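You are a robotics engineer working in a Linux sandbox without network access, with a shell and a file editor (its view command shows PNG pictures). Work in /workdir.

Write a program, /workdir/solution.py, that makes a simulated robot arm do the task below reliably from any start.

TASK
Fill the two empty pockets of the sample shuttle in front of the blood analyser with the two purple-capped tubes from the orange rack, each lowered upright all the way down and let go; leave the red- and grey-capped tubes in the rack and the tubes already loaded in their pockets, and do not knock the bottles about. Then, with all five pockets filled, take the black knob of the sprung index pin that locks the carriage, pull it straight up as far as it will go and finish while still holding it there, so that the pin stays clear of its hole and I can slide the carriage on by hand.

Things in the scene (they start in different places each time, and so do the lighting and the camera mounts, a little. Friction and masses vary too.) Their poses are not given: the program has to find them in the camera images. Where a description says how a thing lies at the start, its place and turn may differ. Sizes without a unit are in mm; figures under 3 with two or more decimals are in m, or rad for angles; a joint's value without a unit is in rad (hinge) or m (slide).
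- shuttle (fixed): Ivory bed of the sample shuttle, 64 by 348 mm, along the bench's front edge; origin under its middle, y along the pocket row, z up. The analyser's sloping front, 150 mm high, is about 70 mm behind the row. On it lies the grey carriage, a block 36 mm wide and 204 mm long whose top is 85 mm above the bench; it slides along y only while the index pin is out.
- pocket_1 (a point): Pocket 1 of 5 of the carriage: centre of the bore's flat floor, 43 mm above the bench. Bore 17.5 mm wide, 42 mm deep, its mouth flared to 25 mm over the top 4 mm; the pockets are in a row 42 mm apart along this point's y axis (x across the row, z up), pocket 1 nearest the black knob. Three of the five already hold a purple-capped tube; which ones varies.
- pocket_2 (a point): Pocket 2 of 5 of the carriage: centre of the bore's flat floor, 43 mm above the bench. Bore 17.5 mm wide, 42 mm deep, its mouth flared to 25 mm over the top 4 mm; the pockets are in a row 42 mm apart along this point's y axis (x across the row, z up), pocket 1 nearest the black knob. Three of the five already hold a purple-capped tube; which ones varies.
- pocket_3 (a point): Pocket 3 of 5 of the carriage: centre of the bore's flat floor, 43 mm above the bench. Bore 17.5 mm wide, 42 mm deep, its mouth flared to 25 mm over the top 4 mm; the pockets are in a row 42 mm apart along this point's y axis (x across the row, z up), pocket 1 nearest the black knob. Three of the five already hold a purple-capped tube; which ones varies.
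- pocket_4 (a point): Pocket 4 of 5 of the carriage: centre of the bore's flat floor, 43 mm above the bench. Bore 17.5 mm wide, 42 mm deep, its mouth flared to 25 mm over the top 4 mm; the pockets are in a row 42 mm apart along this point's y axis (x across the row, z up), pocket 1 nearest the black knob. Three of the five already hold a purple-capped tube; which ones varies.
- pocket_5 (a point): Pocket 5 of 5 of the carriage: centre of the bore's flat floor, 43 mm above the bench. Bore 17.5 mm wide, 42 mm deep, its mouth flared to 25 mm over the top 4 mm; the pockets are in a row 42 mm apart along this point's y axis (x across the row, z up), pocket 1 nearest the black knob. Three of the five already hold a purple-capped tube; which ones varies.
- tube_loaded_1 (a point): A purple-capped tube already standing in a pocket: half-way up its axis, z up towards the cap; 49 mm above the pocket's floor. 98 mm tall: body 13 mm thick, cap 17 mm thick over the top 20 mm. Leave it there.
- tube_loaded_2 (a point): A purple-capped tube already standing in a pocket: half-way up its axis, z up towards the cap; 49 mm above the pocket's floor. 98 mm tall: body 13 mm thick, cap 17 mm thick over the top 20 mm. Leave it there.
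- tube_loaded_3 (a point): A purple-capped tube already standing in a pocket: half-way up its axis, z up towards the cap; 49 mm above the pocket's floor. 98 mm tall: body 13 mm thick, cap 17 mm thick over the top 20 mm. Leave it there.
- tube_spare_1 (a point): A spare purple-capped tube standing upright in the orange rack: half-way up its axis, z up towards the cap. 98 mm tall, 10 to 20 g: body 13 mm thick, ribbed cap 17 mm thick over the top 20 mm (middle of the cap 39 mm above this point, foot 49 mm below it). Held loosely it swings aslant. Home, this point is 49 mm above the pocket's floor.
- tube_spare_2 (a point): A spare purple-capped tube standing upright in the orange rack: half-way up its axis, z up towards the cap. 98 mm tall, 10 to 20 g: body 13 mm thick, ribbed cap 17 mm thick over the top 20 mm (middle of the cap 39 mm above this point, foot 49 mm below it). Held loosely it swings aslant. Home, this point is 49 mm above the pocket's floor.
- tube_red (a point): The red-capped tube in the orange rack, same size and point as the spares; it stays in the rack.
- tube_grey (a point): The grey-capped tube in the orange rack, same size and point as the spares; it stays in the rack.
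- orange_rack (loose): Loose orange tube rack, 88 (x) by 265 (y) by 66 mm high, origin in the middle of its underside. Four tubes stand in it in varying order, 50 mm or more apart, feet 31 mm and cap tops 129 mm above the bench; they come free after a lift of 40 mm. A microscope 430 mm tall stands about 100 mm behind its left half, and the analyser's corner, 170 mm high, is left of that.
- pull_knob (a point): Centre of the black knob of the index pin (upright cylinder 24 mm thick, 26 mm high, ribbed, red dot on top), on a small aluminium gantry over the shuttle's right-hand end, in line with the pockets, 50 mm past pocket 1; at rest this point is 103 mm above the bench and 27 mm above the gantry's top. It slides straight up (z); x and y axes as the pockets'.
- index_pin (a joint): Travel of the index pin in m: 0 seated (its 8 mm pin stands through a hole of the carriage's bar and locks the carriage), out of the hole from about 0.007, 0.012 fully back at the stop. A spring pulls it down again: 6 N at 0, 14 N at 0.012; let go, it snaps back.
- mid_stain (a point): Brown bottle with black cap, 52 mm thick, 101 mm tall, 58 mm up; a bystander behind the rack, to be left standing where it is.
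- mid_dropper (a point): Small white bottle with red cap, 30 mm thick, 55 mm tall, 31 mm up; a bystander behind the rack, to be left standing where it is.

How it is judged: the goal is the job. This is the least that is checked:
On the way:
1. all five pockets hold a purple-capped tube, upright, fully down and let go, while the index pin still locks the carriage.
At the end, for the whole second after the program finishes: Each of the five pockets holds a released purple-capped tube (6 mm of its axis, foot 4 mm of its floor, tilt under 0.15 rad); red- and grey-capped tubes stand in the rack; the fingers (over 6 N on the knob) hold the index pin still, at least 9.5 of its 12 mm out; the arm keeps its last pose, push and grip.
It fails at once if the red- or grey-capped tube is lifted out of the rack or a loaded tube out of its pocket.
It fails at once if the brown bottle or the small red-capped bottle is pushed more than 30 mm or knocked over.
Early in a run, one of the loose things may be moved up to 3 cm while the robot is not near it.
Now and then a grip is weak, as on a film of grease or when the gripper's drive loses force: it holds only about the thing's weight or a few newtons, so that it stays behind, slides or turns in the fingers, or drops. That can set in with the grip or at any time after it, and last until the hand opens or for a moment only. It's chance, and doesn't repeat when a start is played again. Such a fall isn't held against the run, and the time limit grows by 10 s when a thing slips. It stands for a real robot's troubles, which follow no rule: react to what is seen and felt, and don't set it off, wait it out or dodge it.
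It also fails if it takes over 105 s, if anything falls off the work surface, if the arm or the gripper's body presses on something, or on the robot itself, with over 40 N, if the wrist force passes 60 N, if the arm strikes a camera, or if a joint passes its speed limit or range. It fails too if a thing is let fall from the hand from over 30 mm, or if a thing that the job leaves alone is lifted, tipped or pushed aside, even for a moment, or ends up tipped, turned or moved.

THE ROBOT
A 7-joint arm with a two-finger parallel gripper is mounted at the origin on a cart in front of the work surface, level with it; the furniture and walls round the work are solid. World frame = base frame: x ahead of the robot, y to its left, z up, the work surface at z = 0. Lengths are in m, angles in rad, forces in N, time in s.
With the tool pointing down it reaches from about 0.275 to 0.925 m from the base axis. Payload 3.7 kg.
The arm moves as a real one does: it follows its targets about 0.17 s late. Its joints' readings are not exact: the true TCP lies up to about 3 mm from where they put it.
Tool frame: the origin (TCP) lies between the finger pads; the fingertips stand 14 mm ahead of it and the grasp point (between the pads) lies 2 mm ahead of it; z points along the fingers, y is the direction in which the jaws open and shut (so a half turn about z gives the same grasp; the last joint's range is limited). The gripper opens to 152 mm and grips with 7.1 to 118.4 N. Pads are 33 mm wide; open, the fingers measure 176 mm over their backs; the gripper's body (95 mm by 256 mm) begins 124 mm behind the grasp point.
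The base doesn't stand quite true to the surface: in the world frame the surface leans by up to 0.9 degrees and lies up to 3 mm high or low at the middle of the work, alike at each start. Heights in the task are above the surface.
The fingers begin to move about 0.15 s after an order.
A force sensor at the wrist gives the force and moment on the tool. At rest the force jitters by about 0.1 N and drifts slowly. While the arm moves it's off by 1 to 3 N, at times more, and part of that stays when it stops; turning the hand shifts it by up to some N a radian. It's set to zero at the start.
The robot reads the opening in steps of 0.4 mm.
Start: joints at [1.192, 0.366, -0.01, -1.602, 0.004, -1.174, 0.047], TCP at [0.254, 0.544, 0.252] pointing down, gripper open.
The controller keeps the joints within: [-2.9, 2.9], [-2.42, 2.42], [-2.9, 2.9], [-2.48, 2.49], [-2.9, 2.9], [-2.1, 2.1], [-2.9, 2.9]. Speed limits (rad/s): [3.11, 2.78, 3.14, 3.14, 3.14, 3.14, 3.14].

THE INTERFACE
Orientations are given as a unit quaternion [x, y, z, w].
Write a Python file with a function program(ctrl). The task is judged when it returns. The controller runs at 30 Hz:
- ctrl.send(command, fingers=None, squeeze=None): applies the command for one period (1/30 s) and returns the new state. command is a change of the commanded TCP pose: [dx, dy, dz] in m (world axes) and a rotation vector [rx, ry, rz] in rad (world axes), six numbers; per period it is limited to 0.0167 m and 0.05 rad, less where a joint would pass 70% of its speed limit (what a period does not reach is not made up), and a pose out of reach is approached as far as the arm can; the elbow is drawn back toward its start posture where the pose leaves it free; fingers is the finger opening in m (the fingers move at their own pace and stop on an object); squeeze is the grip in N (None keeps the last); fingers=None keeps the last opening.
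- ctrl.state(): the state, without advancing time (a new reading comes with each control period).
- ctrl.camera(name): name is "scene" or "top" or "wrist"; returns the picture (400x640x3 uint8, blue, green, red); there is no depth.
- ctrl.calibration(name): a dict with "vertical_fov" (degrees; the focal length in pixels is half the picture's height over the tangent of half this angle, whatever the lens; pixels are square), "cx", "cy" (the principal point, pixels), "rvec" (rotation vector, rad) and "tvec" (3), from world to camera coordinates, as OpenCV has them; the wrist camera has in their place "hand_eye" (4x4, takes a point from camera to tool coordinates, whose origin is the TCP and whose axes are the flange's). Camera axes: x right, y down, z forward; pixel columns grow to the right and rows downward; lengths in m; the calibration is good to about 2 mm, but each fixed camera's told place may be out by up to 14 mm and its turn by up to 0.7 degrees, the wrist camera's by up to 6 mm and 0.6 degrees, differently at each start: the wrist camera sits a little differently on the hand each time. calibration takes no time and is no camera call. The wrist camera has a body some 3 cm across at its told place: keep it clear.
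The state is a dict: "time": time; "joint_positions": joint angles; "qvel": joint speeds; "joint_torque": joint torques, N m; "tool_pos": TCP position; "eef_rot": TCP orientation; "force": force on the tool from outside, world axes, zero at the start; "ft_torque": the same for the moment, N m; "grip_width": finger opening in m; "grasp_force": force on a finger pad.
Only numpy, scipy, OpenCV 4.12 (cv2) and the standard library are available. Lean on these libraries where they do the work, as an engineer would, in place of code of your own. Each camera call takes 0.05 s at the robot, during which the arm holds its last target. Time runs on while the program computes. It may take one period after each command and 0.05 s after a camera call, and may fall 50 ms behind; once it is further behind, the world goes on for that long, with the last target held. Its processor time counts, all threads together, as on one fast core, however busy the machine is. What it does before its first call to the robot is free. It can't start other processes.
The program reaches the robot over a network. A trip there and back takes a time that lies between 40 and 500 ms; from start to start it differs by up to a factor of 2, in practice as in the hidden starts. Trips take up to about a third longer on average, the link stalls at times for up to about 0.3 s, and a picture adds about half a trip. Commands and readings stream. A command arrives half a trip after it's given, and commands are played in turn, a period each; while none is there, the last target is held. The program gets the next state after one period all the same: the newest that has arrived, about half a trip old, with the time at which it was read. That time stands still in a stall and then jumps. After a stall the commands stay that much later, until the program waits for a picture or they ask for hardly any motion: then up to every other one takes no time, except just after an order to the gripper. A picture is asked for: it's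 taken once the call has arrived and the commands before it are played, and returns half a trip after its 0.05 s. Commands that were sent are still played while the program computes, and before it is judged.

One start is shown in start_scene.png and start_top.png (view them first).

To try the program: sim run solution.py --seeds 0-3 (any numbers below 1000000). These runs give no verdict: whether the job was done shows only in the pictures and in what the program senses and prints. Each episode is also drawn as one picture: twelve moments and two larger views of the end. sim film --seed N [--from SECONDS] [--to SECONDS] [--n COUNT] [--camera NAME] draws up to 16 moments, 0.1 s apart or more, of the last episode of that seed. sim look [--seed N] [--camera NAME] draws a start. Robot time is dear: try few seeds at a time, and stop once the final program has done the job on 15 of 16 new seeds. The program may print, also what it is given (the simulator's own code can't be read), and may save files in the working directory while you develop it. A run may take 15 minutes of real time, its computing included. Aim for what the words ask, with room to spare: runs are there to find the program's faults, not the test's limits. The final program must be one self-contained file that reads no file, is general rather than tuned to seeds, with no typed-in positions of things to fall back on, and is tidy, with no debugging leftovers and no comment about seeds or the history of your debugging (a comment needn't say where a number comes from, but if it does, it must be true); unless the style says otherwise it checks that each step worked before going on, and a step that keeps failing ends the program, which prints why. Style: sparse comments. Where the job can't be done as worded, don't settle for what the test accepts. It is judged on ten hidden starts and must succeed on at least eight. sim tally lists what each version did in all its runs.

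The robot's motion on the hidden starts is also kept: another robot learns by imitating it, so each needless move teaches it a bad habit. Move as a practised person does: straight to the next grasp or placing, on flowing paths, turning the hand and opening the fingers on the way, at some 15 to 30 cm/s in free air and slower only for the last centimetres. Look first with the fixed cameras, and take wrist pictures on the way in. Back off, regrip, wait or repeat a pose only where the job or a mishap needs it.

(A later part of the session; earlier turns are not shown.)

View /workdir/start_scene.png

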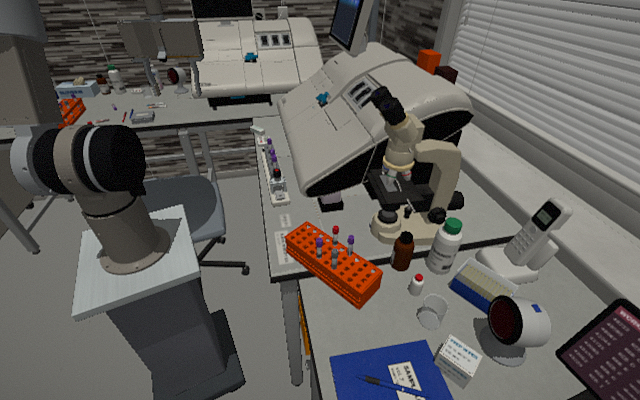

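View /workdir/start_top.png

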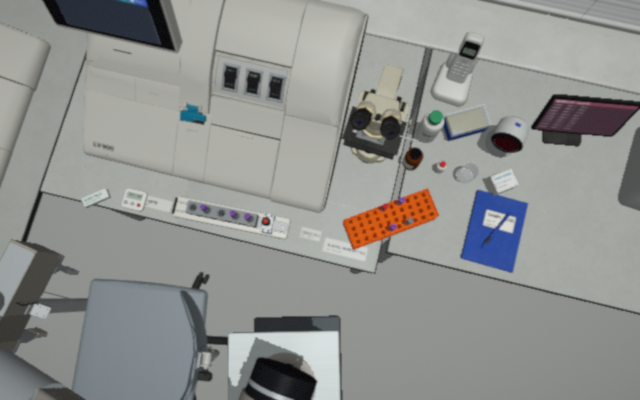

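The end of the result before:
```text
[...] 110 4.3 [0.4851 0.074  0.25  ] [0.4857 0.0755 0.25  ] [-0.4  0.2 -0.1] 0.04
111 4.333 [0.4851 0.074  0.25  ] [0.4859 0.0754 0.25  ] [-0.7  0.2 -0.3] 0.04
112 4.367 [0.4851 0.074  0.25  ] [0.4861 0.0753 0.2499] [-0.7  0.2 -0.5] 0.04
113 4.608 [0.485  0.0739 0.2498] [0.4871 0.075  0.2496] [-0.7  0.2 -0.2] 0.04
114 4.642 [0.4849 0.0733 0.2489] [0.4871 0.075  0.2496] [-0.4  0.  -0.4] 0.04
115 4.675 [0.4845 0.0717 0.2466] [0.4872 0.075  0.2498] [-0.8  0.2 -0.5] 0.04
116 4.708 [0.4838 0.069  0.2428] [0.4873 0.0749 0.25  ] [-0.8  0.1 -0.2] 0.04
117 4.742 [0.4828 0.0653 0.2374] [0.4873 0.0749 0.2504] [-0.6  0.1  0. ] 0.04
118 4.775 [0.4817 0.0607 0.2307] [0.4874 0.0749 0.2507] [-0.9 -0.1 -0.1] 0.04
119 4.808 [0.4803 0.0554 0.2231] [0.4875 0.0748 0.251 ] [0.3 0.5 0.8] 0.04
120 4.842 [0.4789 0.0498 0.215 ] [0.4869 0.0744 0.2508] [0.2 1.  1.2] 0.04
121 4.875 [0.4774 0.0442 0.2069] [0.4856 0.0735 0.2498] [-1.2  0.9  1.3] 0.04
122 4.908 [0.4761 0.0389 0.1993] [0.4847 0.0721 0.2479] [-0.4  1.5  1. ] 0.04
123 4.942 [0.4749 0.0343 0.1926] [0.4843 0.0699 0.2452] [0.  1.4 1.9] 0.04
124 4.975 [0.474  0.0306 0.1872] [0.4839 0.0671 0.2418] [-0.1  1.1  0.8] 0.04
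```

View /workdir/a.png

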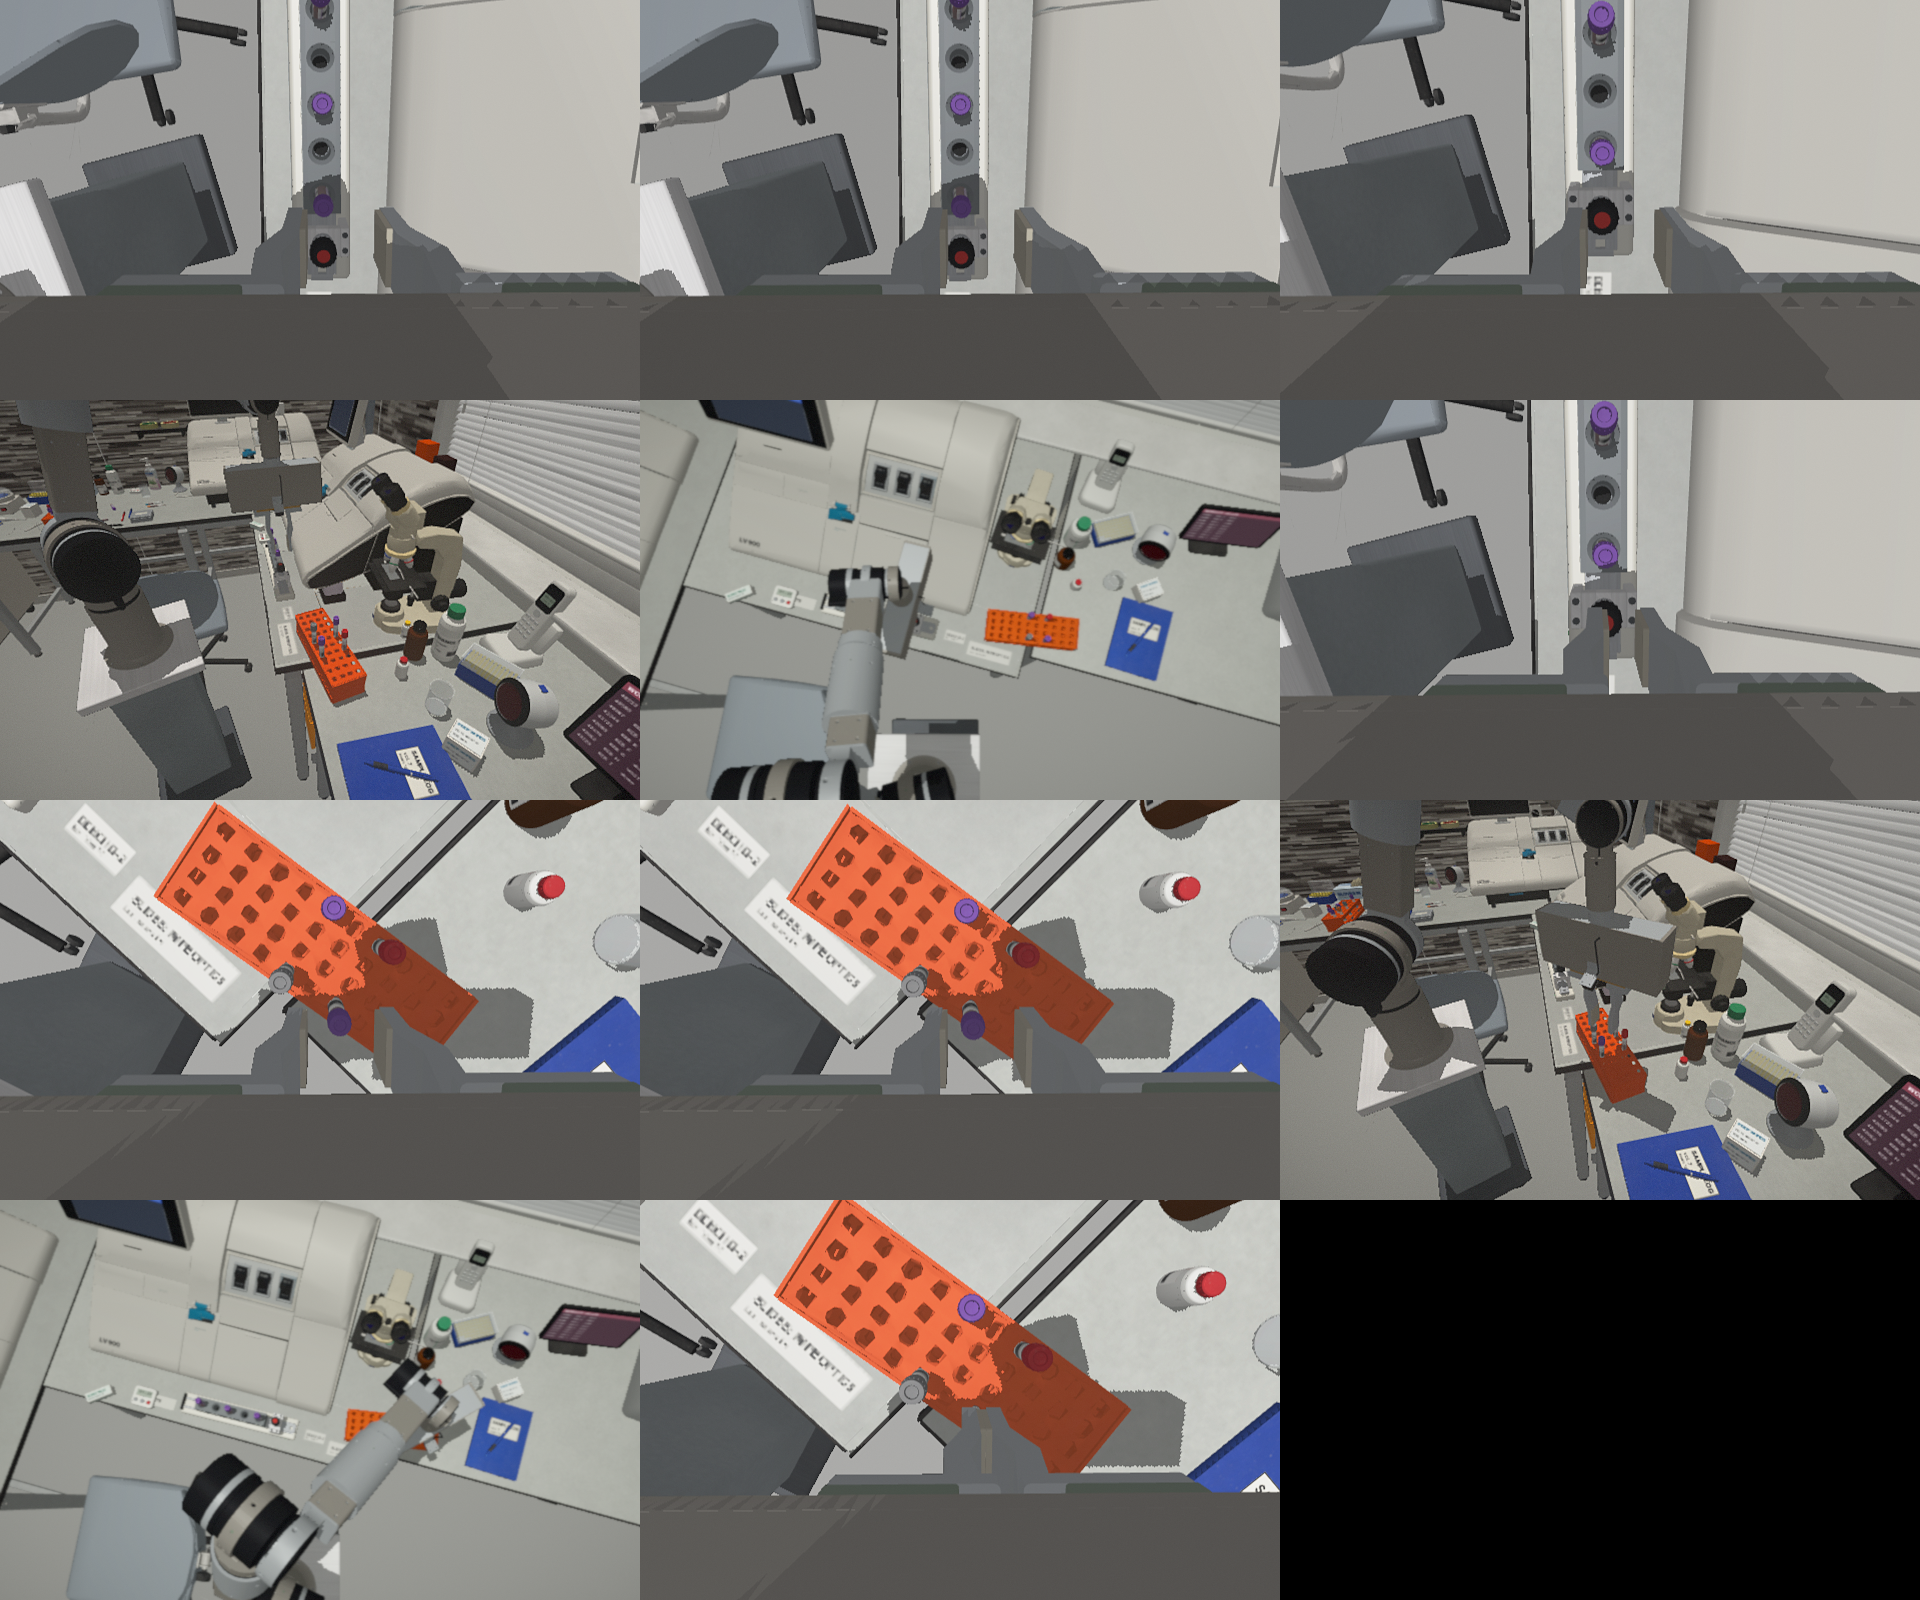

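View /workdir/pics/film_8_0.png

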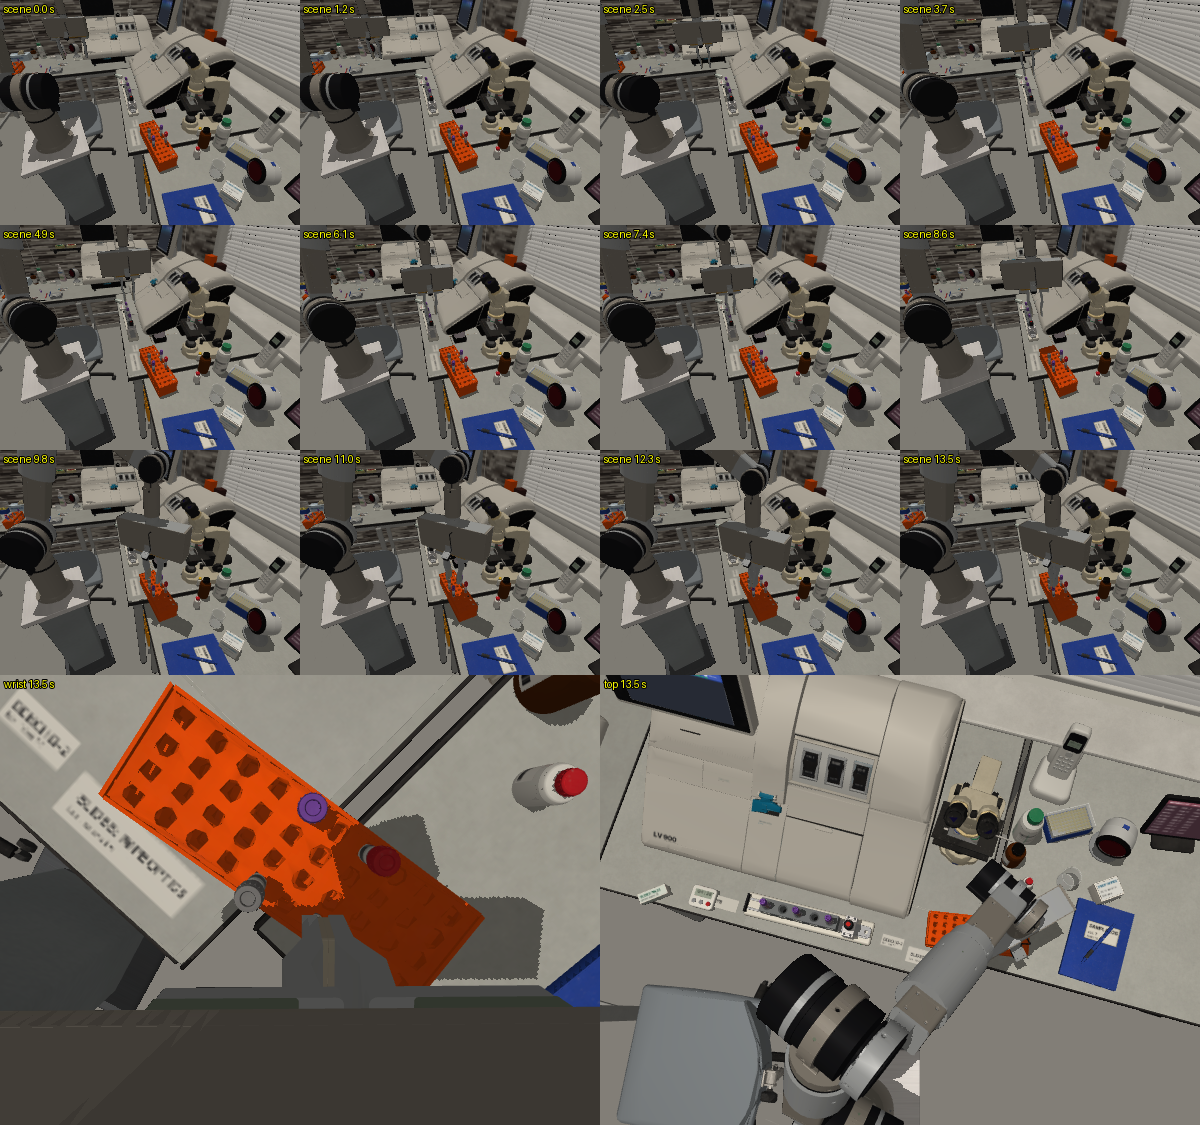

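```bash
cd /workdir; python3 -c "import matplotlib" ; cat > v6.py <<'E'
import pickle,glob,cv2,numpy as np
from scipy.spatial.transform import Rotation as Ro
np.set_printoptions(precision=1,suppress=True,linewidth=200)
for f in sorted(glob.glob('d/q*')):
  log,pics=pickle.load(open(f,'rb'))
  for i,(c,s) in enumerate(log): 
    if i>92 and i%2==0 and not 175<i<228:print(i,round(s['time'],2),c*1e3,(s['tool_pos']-c)*1e3,(Ro.from_quat(s['eef_rot']).as_matrix()[:2,2]*1e3),s['force'].round(1),s['grip_width'], s['qvel']*1e3)
E
python3 v6.py
```

```text
94 3.55 [485.   74.2 250. ] [-3.9  3.3  1.8] [4.6 1.5] [-0.2 -1.2 -0.4] 0.04 [-136.7   51.5   25.    47.2    0.9  -21.1 -118.9]
96 3.62 [485.1  74.  250. ] [-2.4  1.3  1.3] [3.  1.2] [-0.6 -0.6 -0.8] 0.04 [-109.7   34.1   59.4   31.8    0.3  -15.5  -83.1]
98 3.9 [485.1  74.  250. ] [-0.2  1.4  0.4] [0. 4.] [-0.6 -0.1 -0.4] 0.04 [-28.7  -0.   37.8  -0.7  -1.   -3.6  -1.2]
100 3.97 [485.1  74.  250. ] [-0.1  1.6  0.3] [-0.3  4.4] [-0.8  0.2 -0.3] 0.04 [-13.4   1.1  16.3  -0.1   0.5  -2.6  -0.6]
102 4.03 [485.1  74.  250. ] [-0.1  1.7  0.2] [-0.5  4.5] [-1.   0.4  0. ] 0.04 [-5.7 -0.2  8.   0.4  0.2 -2.7 -0.4]
104 4.1 [485.1  74.  250. ] [-0.1  1.8  0.2] [-0.6  4.7] [-0.9  0.1 -0.2] 0.04 [-17.6   0.9  20.1  -0.1   0.6  -0.1  -0.8]
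106 4.17 [485.1  74.  250. ] [-0.   2.1  0.1] [-0.8  5.1] [-0.9  0.1 -0.1] 0.04 [-29.   -0.2  35.8  -1.    0.3   0.   -0.3]
108 4.23 [485.1  74.  250. ] [0.3 1.7 0.1] [-0.8  3.8] [-0.4 -0.1 -0. ] 0.04 [-35.7   0.4  44.9   0.5 -37.4   0.5  -0.3]
110 4.3 [485.1  74.  250. ] [0.7 1.4 0. ] [-0.8  2.8] [-0.4  0.2 -0.1] 0.04 [-39.   -0.7  47.7   0.1 -24.6   1.   -0.2]
112 4.37 [485.1  74.  250. ] [ 1.   1.2 -0.1] [-0.8  2.1] [-0.7  0.2 -0.5] 0.04 [-39.4  -0.2  46.9  -0.2 -21.6  -0.5  26.8]
114 4.64 [484.9  73.3 248.9] [2.3 1.7 0.7] [-1.1  0.6] [-0.4  0.  -0.4] 0.04 [-15.3  -2.7  19.1  -1.3  -7.3   0.5   8.2]
116 4.71 [483.8  69.  242.8] [3.5 5.9 7.3] [-0.3  0.7] [-0.8  0.1 -0.2] 0.04 [ -5.6 -20.    6.3  -0.   -4.3   0.2   4.1]
118 4.78 [481.7  60.7 230.7] [ 5.7 14.2 20. ] [1.1 1.1] [-0.9 -0.1 -0.1] 0.04 [-10.6 -22.6   9.2  -0.3  -4.    1.9   2. ]
120 4.84 [478.9  49.8 215. ] [ 8.  24.6 35.8] [1.  1.4] [0.2 1.  1.2] 0.04 [-38.9 -12.6  16.3 -55.3   0.3   1.7   0.4]
122 4.91 [476.1  38.9 199.3] [ 8.6 33.1 48.7] [-1.4  1. ] [-0.4  1.5  1. ] 0.04 [ -92.1   -0.9    2.  -178.5   -0.4  203.6 -145.1]
124 4.97 [474.   30.6 187.2] [ 9.9 36.5 54.5] [3.  1.3] [-0.1  1.1  0.8] 0.04 [-165.2    0.3   -0.2 -294.9   -0.2  378.9 -235.7]
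126 5.04 [472.9  26.4 181.1] [ 9.6 33.4 51.5] [7.7 1. ] [-0.6  0.   0.8] 0.04 [-217.3   59.    -1.3 -354.3   -1.1  450.2 -299.2]
128 5.11 [472.7  25.6 180. ] [ 7.9 25.5 40.6] [ 9.1 -0.9] [-1.3 -0.2 -0.2] 0.04 [-241.5  123.6  -14.  -358.8   26.9  481.2 -326.8]
130 5.17 [472.7  25.6 180. ] [ 5.4 16.9 27.8] [ 8.  -1.2] [-1.1 -1.7 -1.6] 0.04 [-232.2  144.5  -28.4 -315.9   55.8  421.7 -285.8]
132 5.24 [472.7  25.6 180. ] [ 2.9  9.3 17.1] [ 5.4 -1.9] [-0.6 -1.8 -2. ] 0.04 [-179.7  112.5  -12.9 -219.6   36.6  291.4 -196.3]
134 5.31 [472.7  25.6 180. ] [ 1.4  4.7 10.2] [ 3.7 -1.5] [-0.5 -1.3 -2.3] 0.04 [-112.6   75.1   -5.1 -118.1   49.8  178.7 -111.7]
136 5.38 [472.7  25.6 180. ] [1.  2.5 6.4] [ 3.4 -0.5] [-0.8  0.1 -0.8] 0.04 [-64.5  43.6  -0.2 -53.4  30.3  98.2 -50.5]
138 5.44 [472.7  25.6 180. ] [1.  1.2 4.5] [3.5 0. ] [-0.8 -0.2 -0.2] 0.04 [-38.8  23.4  -0.1 -26.9  14.4  50.7 -20.3]
140 6.13 [472.7  25.6 180. ] [0.3 0.1 0.8] [0.5 0.8] [-0.6  0.2 -0.2] 0.04 [-0.8 -0.6  1.7  0.4  0.9 -0.2  0.7]
142 6.2 [472.7  25.6 180. ] [0.3 0.1 0.8] [0.5 0.9] [-0.4  0.3 -0.1] 0.04 [-0.6 -0.3  1.4  0.  -1.  -1.   0.7]
144 6.27 [472.7  25.6 180. ] [0.3 0.2 0.7] [0.4 0.9] [-0.5 -0.  -0.3] 0.04 [-6.9  0.   6.7 -2.8 -0.3  0.5  0.1]
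146 6.33 [472.7  25.6 180. ] [0.3 0.3 0.6] [0.2 1.1] [-0.4  0.2 -0.3] 0.0392 [-16.4  -0.5  20.3  -4.6  -0.3   2.1  -1.4]
148 6.4 [472.7  25.6 180. ] [0.2 0.5 0.4] [-0.1  1.5] [-0.5  0.1 -0.3] 0.0292 [-21.5  -0.4  27.6  -4.3   0.3   0.3  25.1]
150 6.47 [472.7  25.6 180. ] [0.1 0.7 0.2] [-0.6  2. ] [-0.7  0.2  0.1] 0.02 [-24.7   0.3  30.2  -5.5   0.1   1.8  13.4]
152 6.53 [472.7  25.6 180. ] [ 0.   0.9 -0. ] [-1.   2.4] [-0.7  0.1 -0.2] 0.018000000000000002 [-24.9   0.9  30.5  -5.9  -0.4   1.7  13.2]
154 6.6 [472.7  25.6 180. ] [-0.1  1.1 -0.3] [-1.5  2.9] [-0.6  0.1  0. ] 0.0172 [-26.1  -1.2  30.3  -6.4   0.9   0.3  12.2]
156 6.67 [472.7  25.6 180. ] [-0.2  1.3 -0.5] [-2.   3.4] [-0.4  0.2 -0. ] 0.0172 [-24.9   0.5  29.1  -4.5  -0.5   1.5  12.5]
158 6.73 [472.7  25.6 180. ] [-0.2  1.6 -0.7] [-2.5  3.9] [-0.4  0.3  0.1] 0.0172 [-24.   -0.2  28.3  -4.7  -1.6   0.9  11.5]
160 6.79 [472.7  25.6 180. ] [-0.3  1.7 -0.9] [-2.9  4.3] [-0.7  0.3 -0.1] 0.0172 [-24.8  -0.9  29.1  -5.    0.3   1.1  10.3]
162 6.87 [472.7  25.6 180. ] [-0.4  2.  -1.2] [-3.4  4.8] [-0.8  0.5 -0.1] 0.0172 [-22.6  -0.5  27.9  -5.6  -0.4  -0.   11.6]
164 7.14 [472.6  25.5 180.2] [-0.3  0.8 -1.4] [-3.8  1.6] [-0.7  0.4  0.2] 0.0172 [-12.4 -21.4  15.1  -3.  -12.4  -0.5   5.2]
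166 7.21 [472.1  23.2 183.4] [ 0.4  3.  -4. ] [-2.5  1.6] [-0.7  0.4 -0.1] 0.0172 [ -6.3 -20.7   6.5  -1.   -8.3  -1.1   3. ]
168 7.28 [470.4  16.9 192.6] [  2.2   9.3 -12.6] [-1.3  1.6] [-0.4  0.3 -0.4] 0.0172 [ -3.  -14.7   2.9  -1.3  -5.    2.3   2.3]
170 7.34 [467.9   7.  206.9] [  4.9  19.  -26.5] [-0.4  1.6] [-0.3  0.2 -0.4] 0.0172 [-13.5 -17.1   7.1   0.   -7.8  -0.5   0.4]
172 7.41 [465.   -4.2 223.1] [  8.1  29.4 -41.7] [1.7 1.7] [-0.7  1.3 -0.8] 0.020800000000000003 [-47.4 -55.9   3.7  -1.6 -16.4   1.9   3.5]
174 7.47 [462.5 -14.1 237.4] [  8.6  36.4 -53. ] [0.2 1.4] [ 1.3  1.7 -1.7] 0.0324 [-107.5 -137.9    0.7    2.4  -34.8 -258.4 -137.9]
228 9.28 [ 421.5 -322.5  183.9] [ 2.1 51.  11.8] [-5.4  0.3] [ 1.1 -0.9  0.3] 0.04 [-441.4  230.4  -40.   166.8  100.3   42.8   66.5]
230 9.34 [ 420.7 -329.3  182.4] [ 0.9 43.2 10. ] [-5.6  0.4] [ 1.6 -0.8 -0.3] 0.04 [-402.9  210.6  -17.8  160.4   83.8   30.1   75.4]
232 9.41 [ 420.  -334.3  181.3] [-0.4 35.2  8.2] [-5.8  0.4] [ 0.5 -1.3  0.9] 0.04 [-358.7  183.3    1.4  146.3   66.4   23.3   80.3]
234 9.45 [ 419.6 -337.5  180.6] [-1.2 31.2  7.3] [-5.9  0.4] [ 1.4 -1.   0.3] 0.04 [-330.4  164.4   -0.5  134.4   55.6   20.5   81.2]
236 9.53 [ 419.4 -339.3  180.2] [-3.4 20.   5.1] [-6.  -0.2] [ 1.3 -1.2 -0.7] 0.04 [-270.   126.8    0.8  115.6   47.    16.8   85.9]
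238 9.6 [ 419.3 -340.   180. ] [-4.6 12.1  4. ] [-4.9 -1.2] [ 1.5 -2.8  0.7] 0.04 [-210.1   94.3    6.4   96.6   25.5   18.8   69.8]
240 9.68 [ 419.3 -340.1  180. ] [-4.6  6.2  3.1] [-3.5 -1.8] [ 0.9 -2.3  0.4] 0.04 [-131.5   53.8   58.    61.2   16.1   10.7   57.5]
242 10.01 [ 419.3 -340.1  180. ] [1.  2.3 0.4] [3.6 4.1] [ 1.  -0.7 -0.2] 0.04 [-29.4   0.3  42.1   0.8   0.    4.3  18.8]
244 10.07 [ 419.3 -340.1  180. ] [1.3 2.4 0.3] [4.  4.6] [ 1.  -0.6  0.1] 0.04 [-13.3  -0.7  15.9  -0.    0.5   1.4   9.1]
246 10.13 [ 419.3 -340.1  180. ] [1.3 2.1 0.2] [3.5 4.3] [ 1.6 -0.3 -0.3] 0.04 [-15.9   0.1  18.8   0.4 -49.5   2.3  15.4]
248 10.21 [ 419.3 -340.1  180. ] [1.  1.3 0.1] [2.1 2.8] [ 0.9 -0.6 -0.1] 0.04 [-34.4  -0.2  47.    0.8 -43.4   5.5  25.4]
250 10.28 [ 419.3 -340.1  180. ] [ 1.1  0.8 -0.1] [1.2 2.1] [ 1.1 -1.1  0. ] 0.04 [-49.4  -0.4  67.5   0.3 -46.3   5.7  31.2]
252 10.34 [ 419.3 -340.1  180. ] [ 1.4  0.4 -0.4] [0.5 1.7] [ 1.3 -0.8 -0.1] 0.04 [-56.5   0.1  77.9  -0.5 -47.2   5.6  35.9]
254 10.41 [ 419.3 -340.1  180. ] [ 1.7 -0.  -0.8] [-0.1  1.4] [ 1.  -0.5  0.1] 0.04 [-58.4  -0.8  79.5   0.1 -46.2   7.7  35.4]
256 11.09 [ 419.3 -340.1  179.9] [0.5 0.2 0.9] [1.4 0.5] [ 1.3 -0.5 -0.1] 0.04 [-0.2 -1.2  0.8 -3.3 -0.7 -0.7 -0.2]
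258 11.15 [ 419.3 -340.1  178.3] [0.4 0.3 2.5] [1.3 0.6] [ 1.2 -0.6 -0.4] 0.04 [-0.3  0.4 -0.3 -1.5  0.3 -0.1 -1.2]
260 11.22 [ 419.3 -340.1  173.7] [0.3 0.3 7. ] [1.3 0.6] [ 1.3 -0.7 -0.1] 0.04 [-0.6 -0.9  0.7 -1.9 -1.7  0.9  1.1]
262 11.29 [ 419.3 -340.1  166.9] [ 0.3  0.5 13.8] [1.1 0.7] [ 1.3 -0.5 -0.2] 0.04 [-14.4  -2.7  22.3  -8.3 -10.    0.7  12. ]
264 11.36 [ 419.3 -340.1  159.5] [ 0.5  0.3 20.6] [1.6 0.1] [ 0.8 -0.7  0.1] 0.0376 [-38.9   1.3  50.5 -31.3 -16.5  56.3  11.7]
266 11.43 [ 419.3 -340.1  153.7] [ 0.8  0.1 25.1] [ 3.3 -0.7] [ 1.4 -1.1 -0.4] 0.026000000000000002 [-53.6   1.6  69.2 -66.9  -9.6 111.2   6. ]
268 11.48 [ 419.3 -340.1  150.6] [ 1.2 -0.  26.1] [ 6.  -1.9] [ 1.2 -0.6 -0.5] 0.013600000000000001 [-61.7  -0.   77.8 -97.8  -0.9 166.3  -1.4]
270 11.56 [ 419.3 -340.1  150. ] [ 1.7 -0.3 22.5] [ 9.8 -3.7] [ 0.9 -0.6  1.2] 0.0028 [ -66.5   52.5   79.7 -116.3   -0.1  204.7    0.1]
272 11.62 [ 419.3 -340.1  150. ] [ 1.5 -0.4 16.6] [ 9.7 -3.8] [ 0.9 -1.   0.8] 0.0008 [ -65.6  102.1   80.5 -112.     0.7  189.3   -0.2]
274 11.69 [ 419.3 -340.1  150. ] [ 1.   0.  10.1] [ 7.  -2.1] [ 1.1 -1.3 -0. ] 0.0004 [-59.2 102.3  75.1 -84.2  -0.1 133.9   0.1]
276 11.76 [ 419.3 -340.1  150. ] [0.6 0.6 5.2] [4.4 0.1] [ 1.1 -1.  -0.7] 0.0004 [-52.1  65.9  66.9 -49.9  -0.1  75.5  29.6]
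278 11.82 [ 419.3 -340.1  150. ] [0.2 0.6 2.8] [2.4 0.6] [ 1.1 -0.9 -0.9] 0.0004 [-45.8  28.3  60.7 -26.5 -36.8  43.1  22.6]
280 11.89 [ 419.3 -340.1  150. ] [0.2 0.4 1.6] [1.7 0.6] [ 1.9 -0.9 -0.6] 0.0004 [-40.9  -2.1  55.9 -14.1 -29.3  20.5  26.6]
94 3.52 [455.5  50.2 250. ] [-6.3  8.9  2. ] [5.9 3.6] [-0.1  0.3  0.1] 0.04 [-180.2   68.1    0.    68.4    6.2    0.9 -176.5]
96 3.59 [455.6  49.9 250. ] [-3.4  4.1  1.7] [6.  2.4] [ 0.7  0.1 -0.8] 0.04 [-148.3   54.4    3.9   47.    -2.5    0.3 -127.2]
98 3.66 [455.7  49.9 250. ] [-1.6  1.3  1.3] [5.6 1.7] [ 1.2 -0.6 -0.6] 0.04 [-120.1   36.2   51.3   33.4    1.3  -21.   -88.5]
100 3.98 [455.7  49.9 250. ] [0.  1.3 0.3] [0.3 4. ] [ 0.1  0.7 -0.1] 0.04 [-23.9   0.6  30.9   0.2   0.2  -2.9  -0.1]
102 4.04 [455.7  49.9 250. ] [0.  1.5 0.3] [-0.   4.2] [ 0.1  0.8 -0. ] 0.04 [-9.1 -0.1 13.2  1.1 -0.2 -3.8  0.1]
104 4.11 [455.7  49.9 250. ] [-0.   1.6  0.2] [-0.3  4.3] [ 0.5  0.7 -0.2] 0.04 [-14.3   0.6  16.1   0.5   0.1  -2.9   0.3]
106 4.17 [455.7  49.9 250. ] [0.1 1.8 0.2] [-0.5  4.5] [ 0.2  0.5 -0.1] 0.04 [-28.6  -0.6  33.9  -0.3  -0.4   0.5   0.7]
108 4.24 [455.7  49.9 250. ] [0.2 2.1 0. ] [-0.7  5. ] [ 0.2  0.6 -0.2] 0.04 [-38.9   0.1  46.6   0.4  -0.9  -1.2  -0.2]
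110 4.31 [455.7  49.9 250. ] [ 0.6  1.8 -0. ] [-0.8  3.6] [ 0.4  0.3 -0.1] 0.04 [-45.    1.2  53.4   0.9 -36.8  -0.3  -0.2]
112 4.38 [455.7  49.9 250. ] [ 1.   1.4 -0.1] [-0.8  2.5] [ 0.2  0.6 -0. ] 0.04 [-47.2   0.2  54.2  -0.2 -23.8  -0.9  -0.8]
114 4.64 [455.6  49.8 249.8] [2.4 1.1 0. ] [-0.7  0.6] [ 0.5  0.3 -0. ] 0.04 [-28.8 -16.8  34.    0.8 -10.8   1.2  10.7]
116 4.72 [455.   47.5 246.6] [3.2 3.3 4. ] [0.7 0.9] [ 0.1  0.5 -0.3] 0.04 [-12.6 -24.1  11.    0.1  -6.3  -1.1   4.8]
118 4.78 [453.3  41.2 237.4] [ 5.1  9.6 13.8] [2.2 1.3] [ 0.3  0.5 -0.1] 0.04 [ -4.7 -20.7   4.5  -0.1  -4.3   0.4   4. ]
120 4.85 [450.6  31.4 223.1] [ 7.8 19.2 28.5] [3.  1.6] [1.5 0.8 1.2] 0.04 [-19.6 -16.1  14.4 -25.3  -4.4  -4.   -0. ]
122 4.92 [447.5  20.2 206.9] [ 8.9 29.5 43.6] [-0.   1.4] [1.1 1.4 0.9] 0.04 [-56.8  -0.1  16.8 -88.7  -0.8   1.   -0.1]
124 4.98 [444.8  10.3 192.6] [ 9.6 36.4 54.1] [-1.1  1.1] [-0.5  0.8  2. ] 0.04 [-123.7    0.2   -1.3 -204.3   -0.9  264.6 -187.2]
126 5.05 [443.    4.  183.4] [10.6 37.2 56.6] [4.8 1.3] [-0.3  1.1  2.1] 0.04 [-199.4   26.    -0.9 -304.5   -1.6  408.6 -285.5]
128 5.12 [442.4   1.8 180.2] [ 9.7 31.5 49.3] [ 8.4 -0.2] [0.4 0.8 1.5] 0.04 [-257.2  111.1    0.9 -366.4   -0.2  495.7 -361.1]
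130 5.18 [442.4   1.7 180. ] [ 7.4 22.6 36.1] [ 8.4 -1.1] [0.5 0.6 0.6] 0.04 [-277.5  166.1  -33.4 -360.4   77.2  498.  -363.8]
132 5.24 [442.4   1.7 180. ] [ 4.7 14.9 24.7] [ 6.3 -1.4] [ 0.3  0.3 -2.2] 0.04 [-253.6  165.3  -30.3 -300.5   64.3  411.9 -303.2]
134 5.32 [442.4   1.7 180. ] [ 1.8  7.1 13.7] [ 3.  -2.2] [-0.7 -1.2 -1.2] 0.04 [-174.5  108.8   -5.9 -178.4   52.   253.1 -186.7]
136 5.38 [442.4   1.7 180. ] [0.8 3.6 8.1] [ 2.2 -1.3] [-0.3 -0.5 -1.6] 0.04 [-103.7   64.7    0.3  -86.    47.3  148.7  -94.9]
138 5.44 [442.4   1.7 180. ] [0.7 1.8 5.5] [ 2.6 -0.5] [ 0.3 -0.2 -0.6] 0.04 [-66.6  35.8  -0.7 -43.7  26.8  86.9 -48.2]
140 6.15 [442.4   1.7 180. ] [0.3 0.2 0.8] [0.5 0.9] [0.  0.4 0.1] 0.04 [-0.6  0.5  1.7  0.4  0.6 -0.9  0.2]
142 6.22 [442.4   1.7 180. ] [0.3 0.2 0.8] [0.5 0.9] [-0.   0.4  0. ] 0.04 [-0.4  1.3  1.4 -0.2 -0.3  1.1 -0. ]
144 6.28 [442.4   1.7 180. ] [0.3 0.2 0.8] [0.5 0.9] [-0.   0.4 -0.1] 0.04 [-1.6  0.1  2.8 -0.5 -1.8  0.8 -0.5]
146 6.35 [442.4   1.7 180. ] [0.3 0.2 0.7] [0.4 1. ] [-0.1  0.2 -0.1] 0.04 [-13.3  -0.4  15.3  -2.9   0.7   1.7   0.5]
148 6.42 [442.4   1.7 180. ] [0.2 0.4 0.5] [0.  1.3] [-0.   0.3  0. ] 0.0364 [-23.5  -1.6  29.8  -5.5   1.3   2.3  -3.2]
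150 6.48 [442.4   1.7 180. ] [0.1 0.6 0.3] [-0.4  1.8] [ 0.3  0.3 -0.2] 0.0244 [-30.1  -0.2  35.5  -5.7  -0.5   1.6  13.7]
152 6.55 [442.4   1.7 180. ] [0.  0.9 0. ] [-1.   2.3] [0.4 0.6 0. ] 0.0188 [-31.    0.3  37.9  -7.1   0.4   2.2  14.3]
154 6.61 [442.4   1.7 180. ] [-0.   1.1 -0.2] [-1.4  2.7] [ 0.4  0.5 -0.1] 0.0176 [-30.6   0.2  35.9  -7.1  -0.4   0.3  13.4]
156 6.68 [442.4   1.7 180. ] [-0.1  1.3 -0.5] [-2.   3.3] [ 0.2  0.3 -0.1] 0.0172 [-31.    0.   35.4  -6.5  -0.1   0.7  12.4]
158 6.75 [442.4   1.7 180. ] [-0.2  1.5 -0.8] [-2.5  3.7] [0.5 0.5 0.2] 0.0172 [-29.7  -0.4  33.   -6.2  -0.2   1.3  12. ]
160 6.82 [442.4   1.7 180. ] [-0.3  1.7 -1. ] [-3.   4.2] [ 0.5  0.5 -0.2] 0.0172 [-29.6  -0.4  33.6  -7.8  -0.    2.6  11.9]
162 6.88 [442.4   1.7 180. ] [-0.4  2.  -1.3] [-3.5  4.7] [0.5 0.7 0. ] 0.0172 [-29.    1.1  33.3  -6.1   0.1   1.   11.6]
164 6.94 [442.4   1.7 180. ] [-0.4  1.6 -1.4] [-4.   3.7] [0.6 0.5 0.2] 0.0172 [-27.4   0.1  33.8  -6.4 -41.6  -1.4  10.9]
166 7.22 [442.2   0.9 181.1] [ 0.1  1.5 -1.3] [-1.8  1.8] [ 0.3  0.  -0.1] 0.0172 [-11.6 -20.9  14.6  -1.9  -8.5   1.2   4.6]
168 7.29 [441.   -3.3 187.2] [ 1.4  5.6 -7. ] [-0.8  1.8] [ 0.3 -0.   0.1] 0.0172 [ -3.6 -12.2   4.9   0.3  -5.6  -1.2   2.1]
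170 7.36 [438.7 -11.6 199.3] [  3.8  13.8 -18.8] [-0.3  1.7] [-0.2  0.2  0.2] 0.0172 [-8.7 -9.1  7.7 -0.3 -5.9  0.2 -0.1]
172 7.42 [435.7 -22.4 215. ] [  7.   24.1 -34. ] [0.9 1.6] [-0.   0.9 -0.5] 0.018000000000000002 [-33.8 -34.1   8.9   0.3 -14.1   1.5   3.1]
174 7.49 [432.7 -33.3 230.7] [  9.7  33.1 -47.9] [2.7 1.3] [ 2.7  1.2 -0.4] 0.027600000000000003 [ -79.4  -94.     0.1   -2.2  -34.1 -136.1  -93.6]
228 9.29 [ 424.6 -314.9  180.3] [-2.5 23.8  8. ] [-4.4 -2.1] [-0.1  0.2 -0.2] 0.04 [-311.6  180.     0.2  141.1   64.3   26.5  141.5]
230 9.36 [ 424.6 -315.9  180. ] [-3.3 15.   5.9] [-4.2 -2.4] [-1.  -1.7 -0.3] 0.04 [-256.1  136.4    0.7  112.3   59.6   29.1  130.6]
232 9.43 [ 424.5 -316.   180. ] [-4.1  7.2  4.3] [-3.4 -3. ] [-1.4 -1.3 -0.3] 0.04 [-203.3   93.    13.2   80.2   28.1   22.1  111.4]
234 9.71 [ 424.5 -316.   180. ] [-0.4  0.8  1. ] [1.7 1.5] [-0.6  0.2  0.1] 0.04 [-28.5   0.2  52.5  -0.4  -0.4   4.4  23.3]
236 9.78 [ 424.5 -316.   180. ] [0.3 1.2 0.8] [2.2 2.2] [-1.2 -0.   0.4] 0.04 [-9.7 -0.7 23.5 -0.4  0.9  3.7 12.2]
238 9.84 [ 424.5 -316.   180. ] [0.6 1.4 0.7] [2.5 2.5] [-1.3 -0.2  0.4] 0.04 [-13.4  -0.   22.    0.2  -0.    2.9  16.8]
240 9.9 [ 424.5 -316.   180. ] [1.  1.6 0.5] [2.9 3.1] [-1.5 -0.3  0.1] 0.04 [-32.7  -0.1  47.1  -0.4   0.1   6.7  26.5]
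242 9.97 [ 424.5 -316.   180. ] [1.8 1.8 0.1] [3.3 3.8] [-1.   0.3 -0.3] 0.04 [-53.2   0.   75.4   0.6 -56.7   8.   33. ]
244 10.04 [ 424.5 -316.   180. ] [ 2.   1.1 -0.2] [2.1 2.8] [-0.7 -0.5  0.2] 0.04 [-61.6   0.5  83.5  -0.7 -61.3   7.7  37.2]
246 10.11 [ 424.5 -316.   180. ] [ 2.2  0.4 -0.6] [1.  2.1] [-1.1 -0.2  0.4] 0.04 [-62.9   0.1  84.3  -0.1 -55.2   7.2  38.7]
248 10.81 [ 424.5 -316.   179.9] [0.4 0.3 0.9] [1.4 0.6] [-0.8 -0.2 -0.1] 0.04 [-0.3 -1.1 -1.1 -2.3  0.1 -0.9 -0.6]
250 10.88 [ 424.5 -316.   178.3] [0.4 0.3 2.5] [1.3 0.7] [-0.6 -0.1 -0. ] 0.04 [ 0.5  0.2  0.9 -1.  -0.3  1.1  0.3]
252 10.94 [ 424.5 -316.   173.7] [0.3 0.4 7. ] [1.2 0.7] [-0.6 -0.2  0.3] 0.04 [ 0.4 -0.   2.5 -2.1 -4.  -0.   3.4]
254 11.01 [ 424.5 -316.   166.9] [ 0.3  0.5 13.8] [1.  0.7] [-1.1  0.3  0.3] 0.04 [-20.1  -5.6  27.3 -12.5 -12.8  20.8  11.9]
256 11.07 [ 424.5 -316.   159.5] [ 0.6  0.2 20.5] [ 1.9 -0.1] [-0.7 -0.3  0.6] 0.0352 [-42.8   1.3  55.1 -35.  -15.5  59.8  11.4]
258 11.14 [ 424.5 -316.   153.7] [ 0.9  0.1 24.8] [ 3.8 -0.8] [-0.7 -0.2 -0.1] 0.0228 [-57.8  -0.1  73.8 -72.8  -7.3 118.8   2.9]
260 11.21 [ 424.5 -316.   150.6] [ 1.4 -0.1 25.3] [ 7.3 -2.1] [-0.9 -0.4  0.7] 0.008400000000000001 [ -68.3    0.8   83.4 -106.4    0.5  179.    -0.4]
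262 11.27 [ 424.5 -316.   150. ] [ 1.7 -0.3 22.4] [10.  -3.3] [-0.7 -0.2  1. ] 0.0024000000000000002 [ -72.8   53.3   85.  -117.4   -0.5  205.9    0.3]
264 11.34 [ 424.5 -316.   150. ] [ 1.4 -0.3 15.6] [ 9.5 -3.4] [-1.   0.6  0.4] 0.0004 [ -70.5  105.9   84.4 -110.5   -0.2  185.     0.7]
266 11.41 [ 424.5 -316.   150. ] [0.9 0.  9.3] [ 6.6 -1.8] [-0.7 -0.2 -1.5] 0.0004 [-62.6  99.2  79.1 -78.8  -0.7 126.4   0.8]
268 11.47 [ 424.5 -316.   150. ] [0.4 0.6 4.7] [4.  0.3] [-0.7 -0.6 -1.3] 0.0004 [-55.9  59.1  70.4 -47.5   1.4  71.9  -0.8]
270 11.54 [ 424.5 -316.   150. ] [0.2 0.6 2.3] [2.2 0.9] [-1.4 -0.4 -0.5] 0.0004 [-48.1  19.7  64.6 -24.8 -40.8  39.7  25.9]
272 11.61 [ 424.5 -316.   150. ] [0.2 0.4 1.5] [1.7 0.6] [-1.1 -0.1  0. ] 0.0004 [-43.6   0.2  57.6 -14.1 -31.8  19.5  27.3]
Traceback (most recent call last):
  File "<string>", line 1, in <module>
    import matplotlib
ModuleNotFoundError: No module named 'matplotlib'
```

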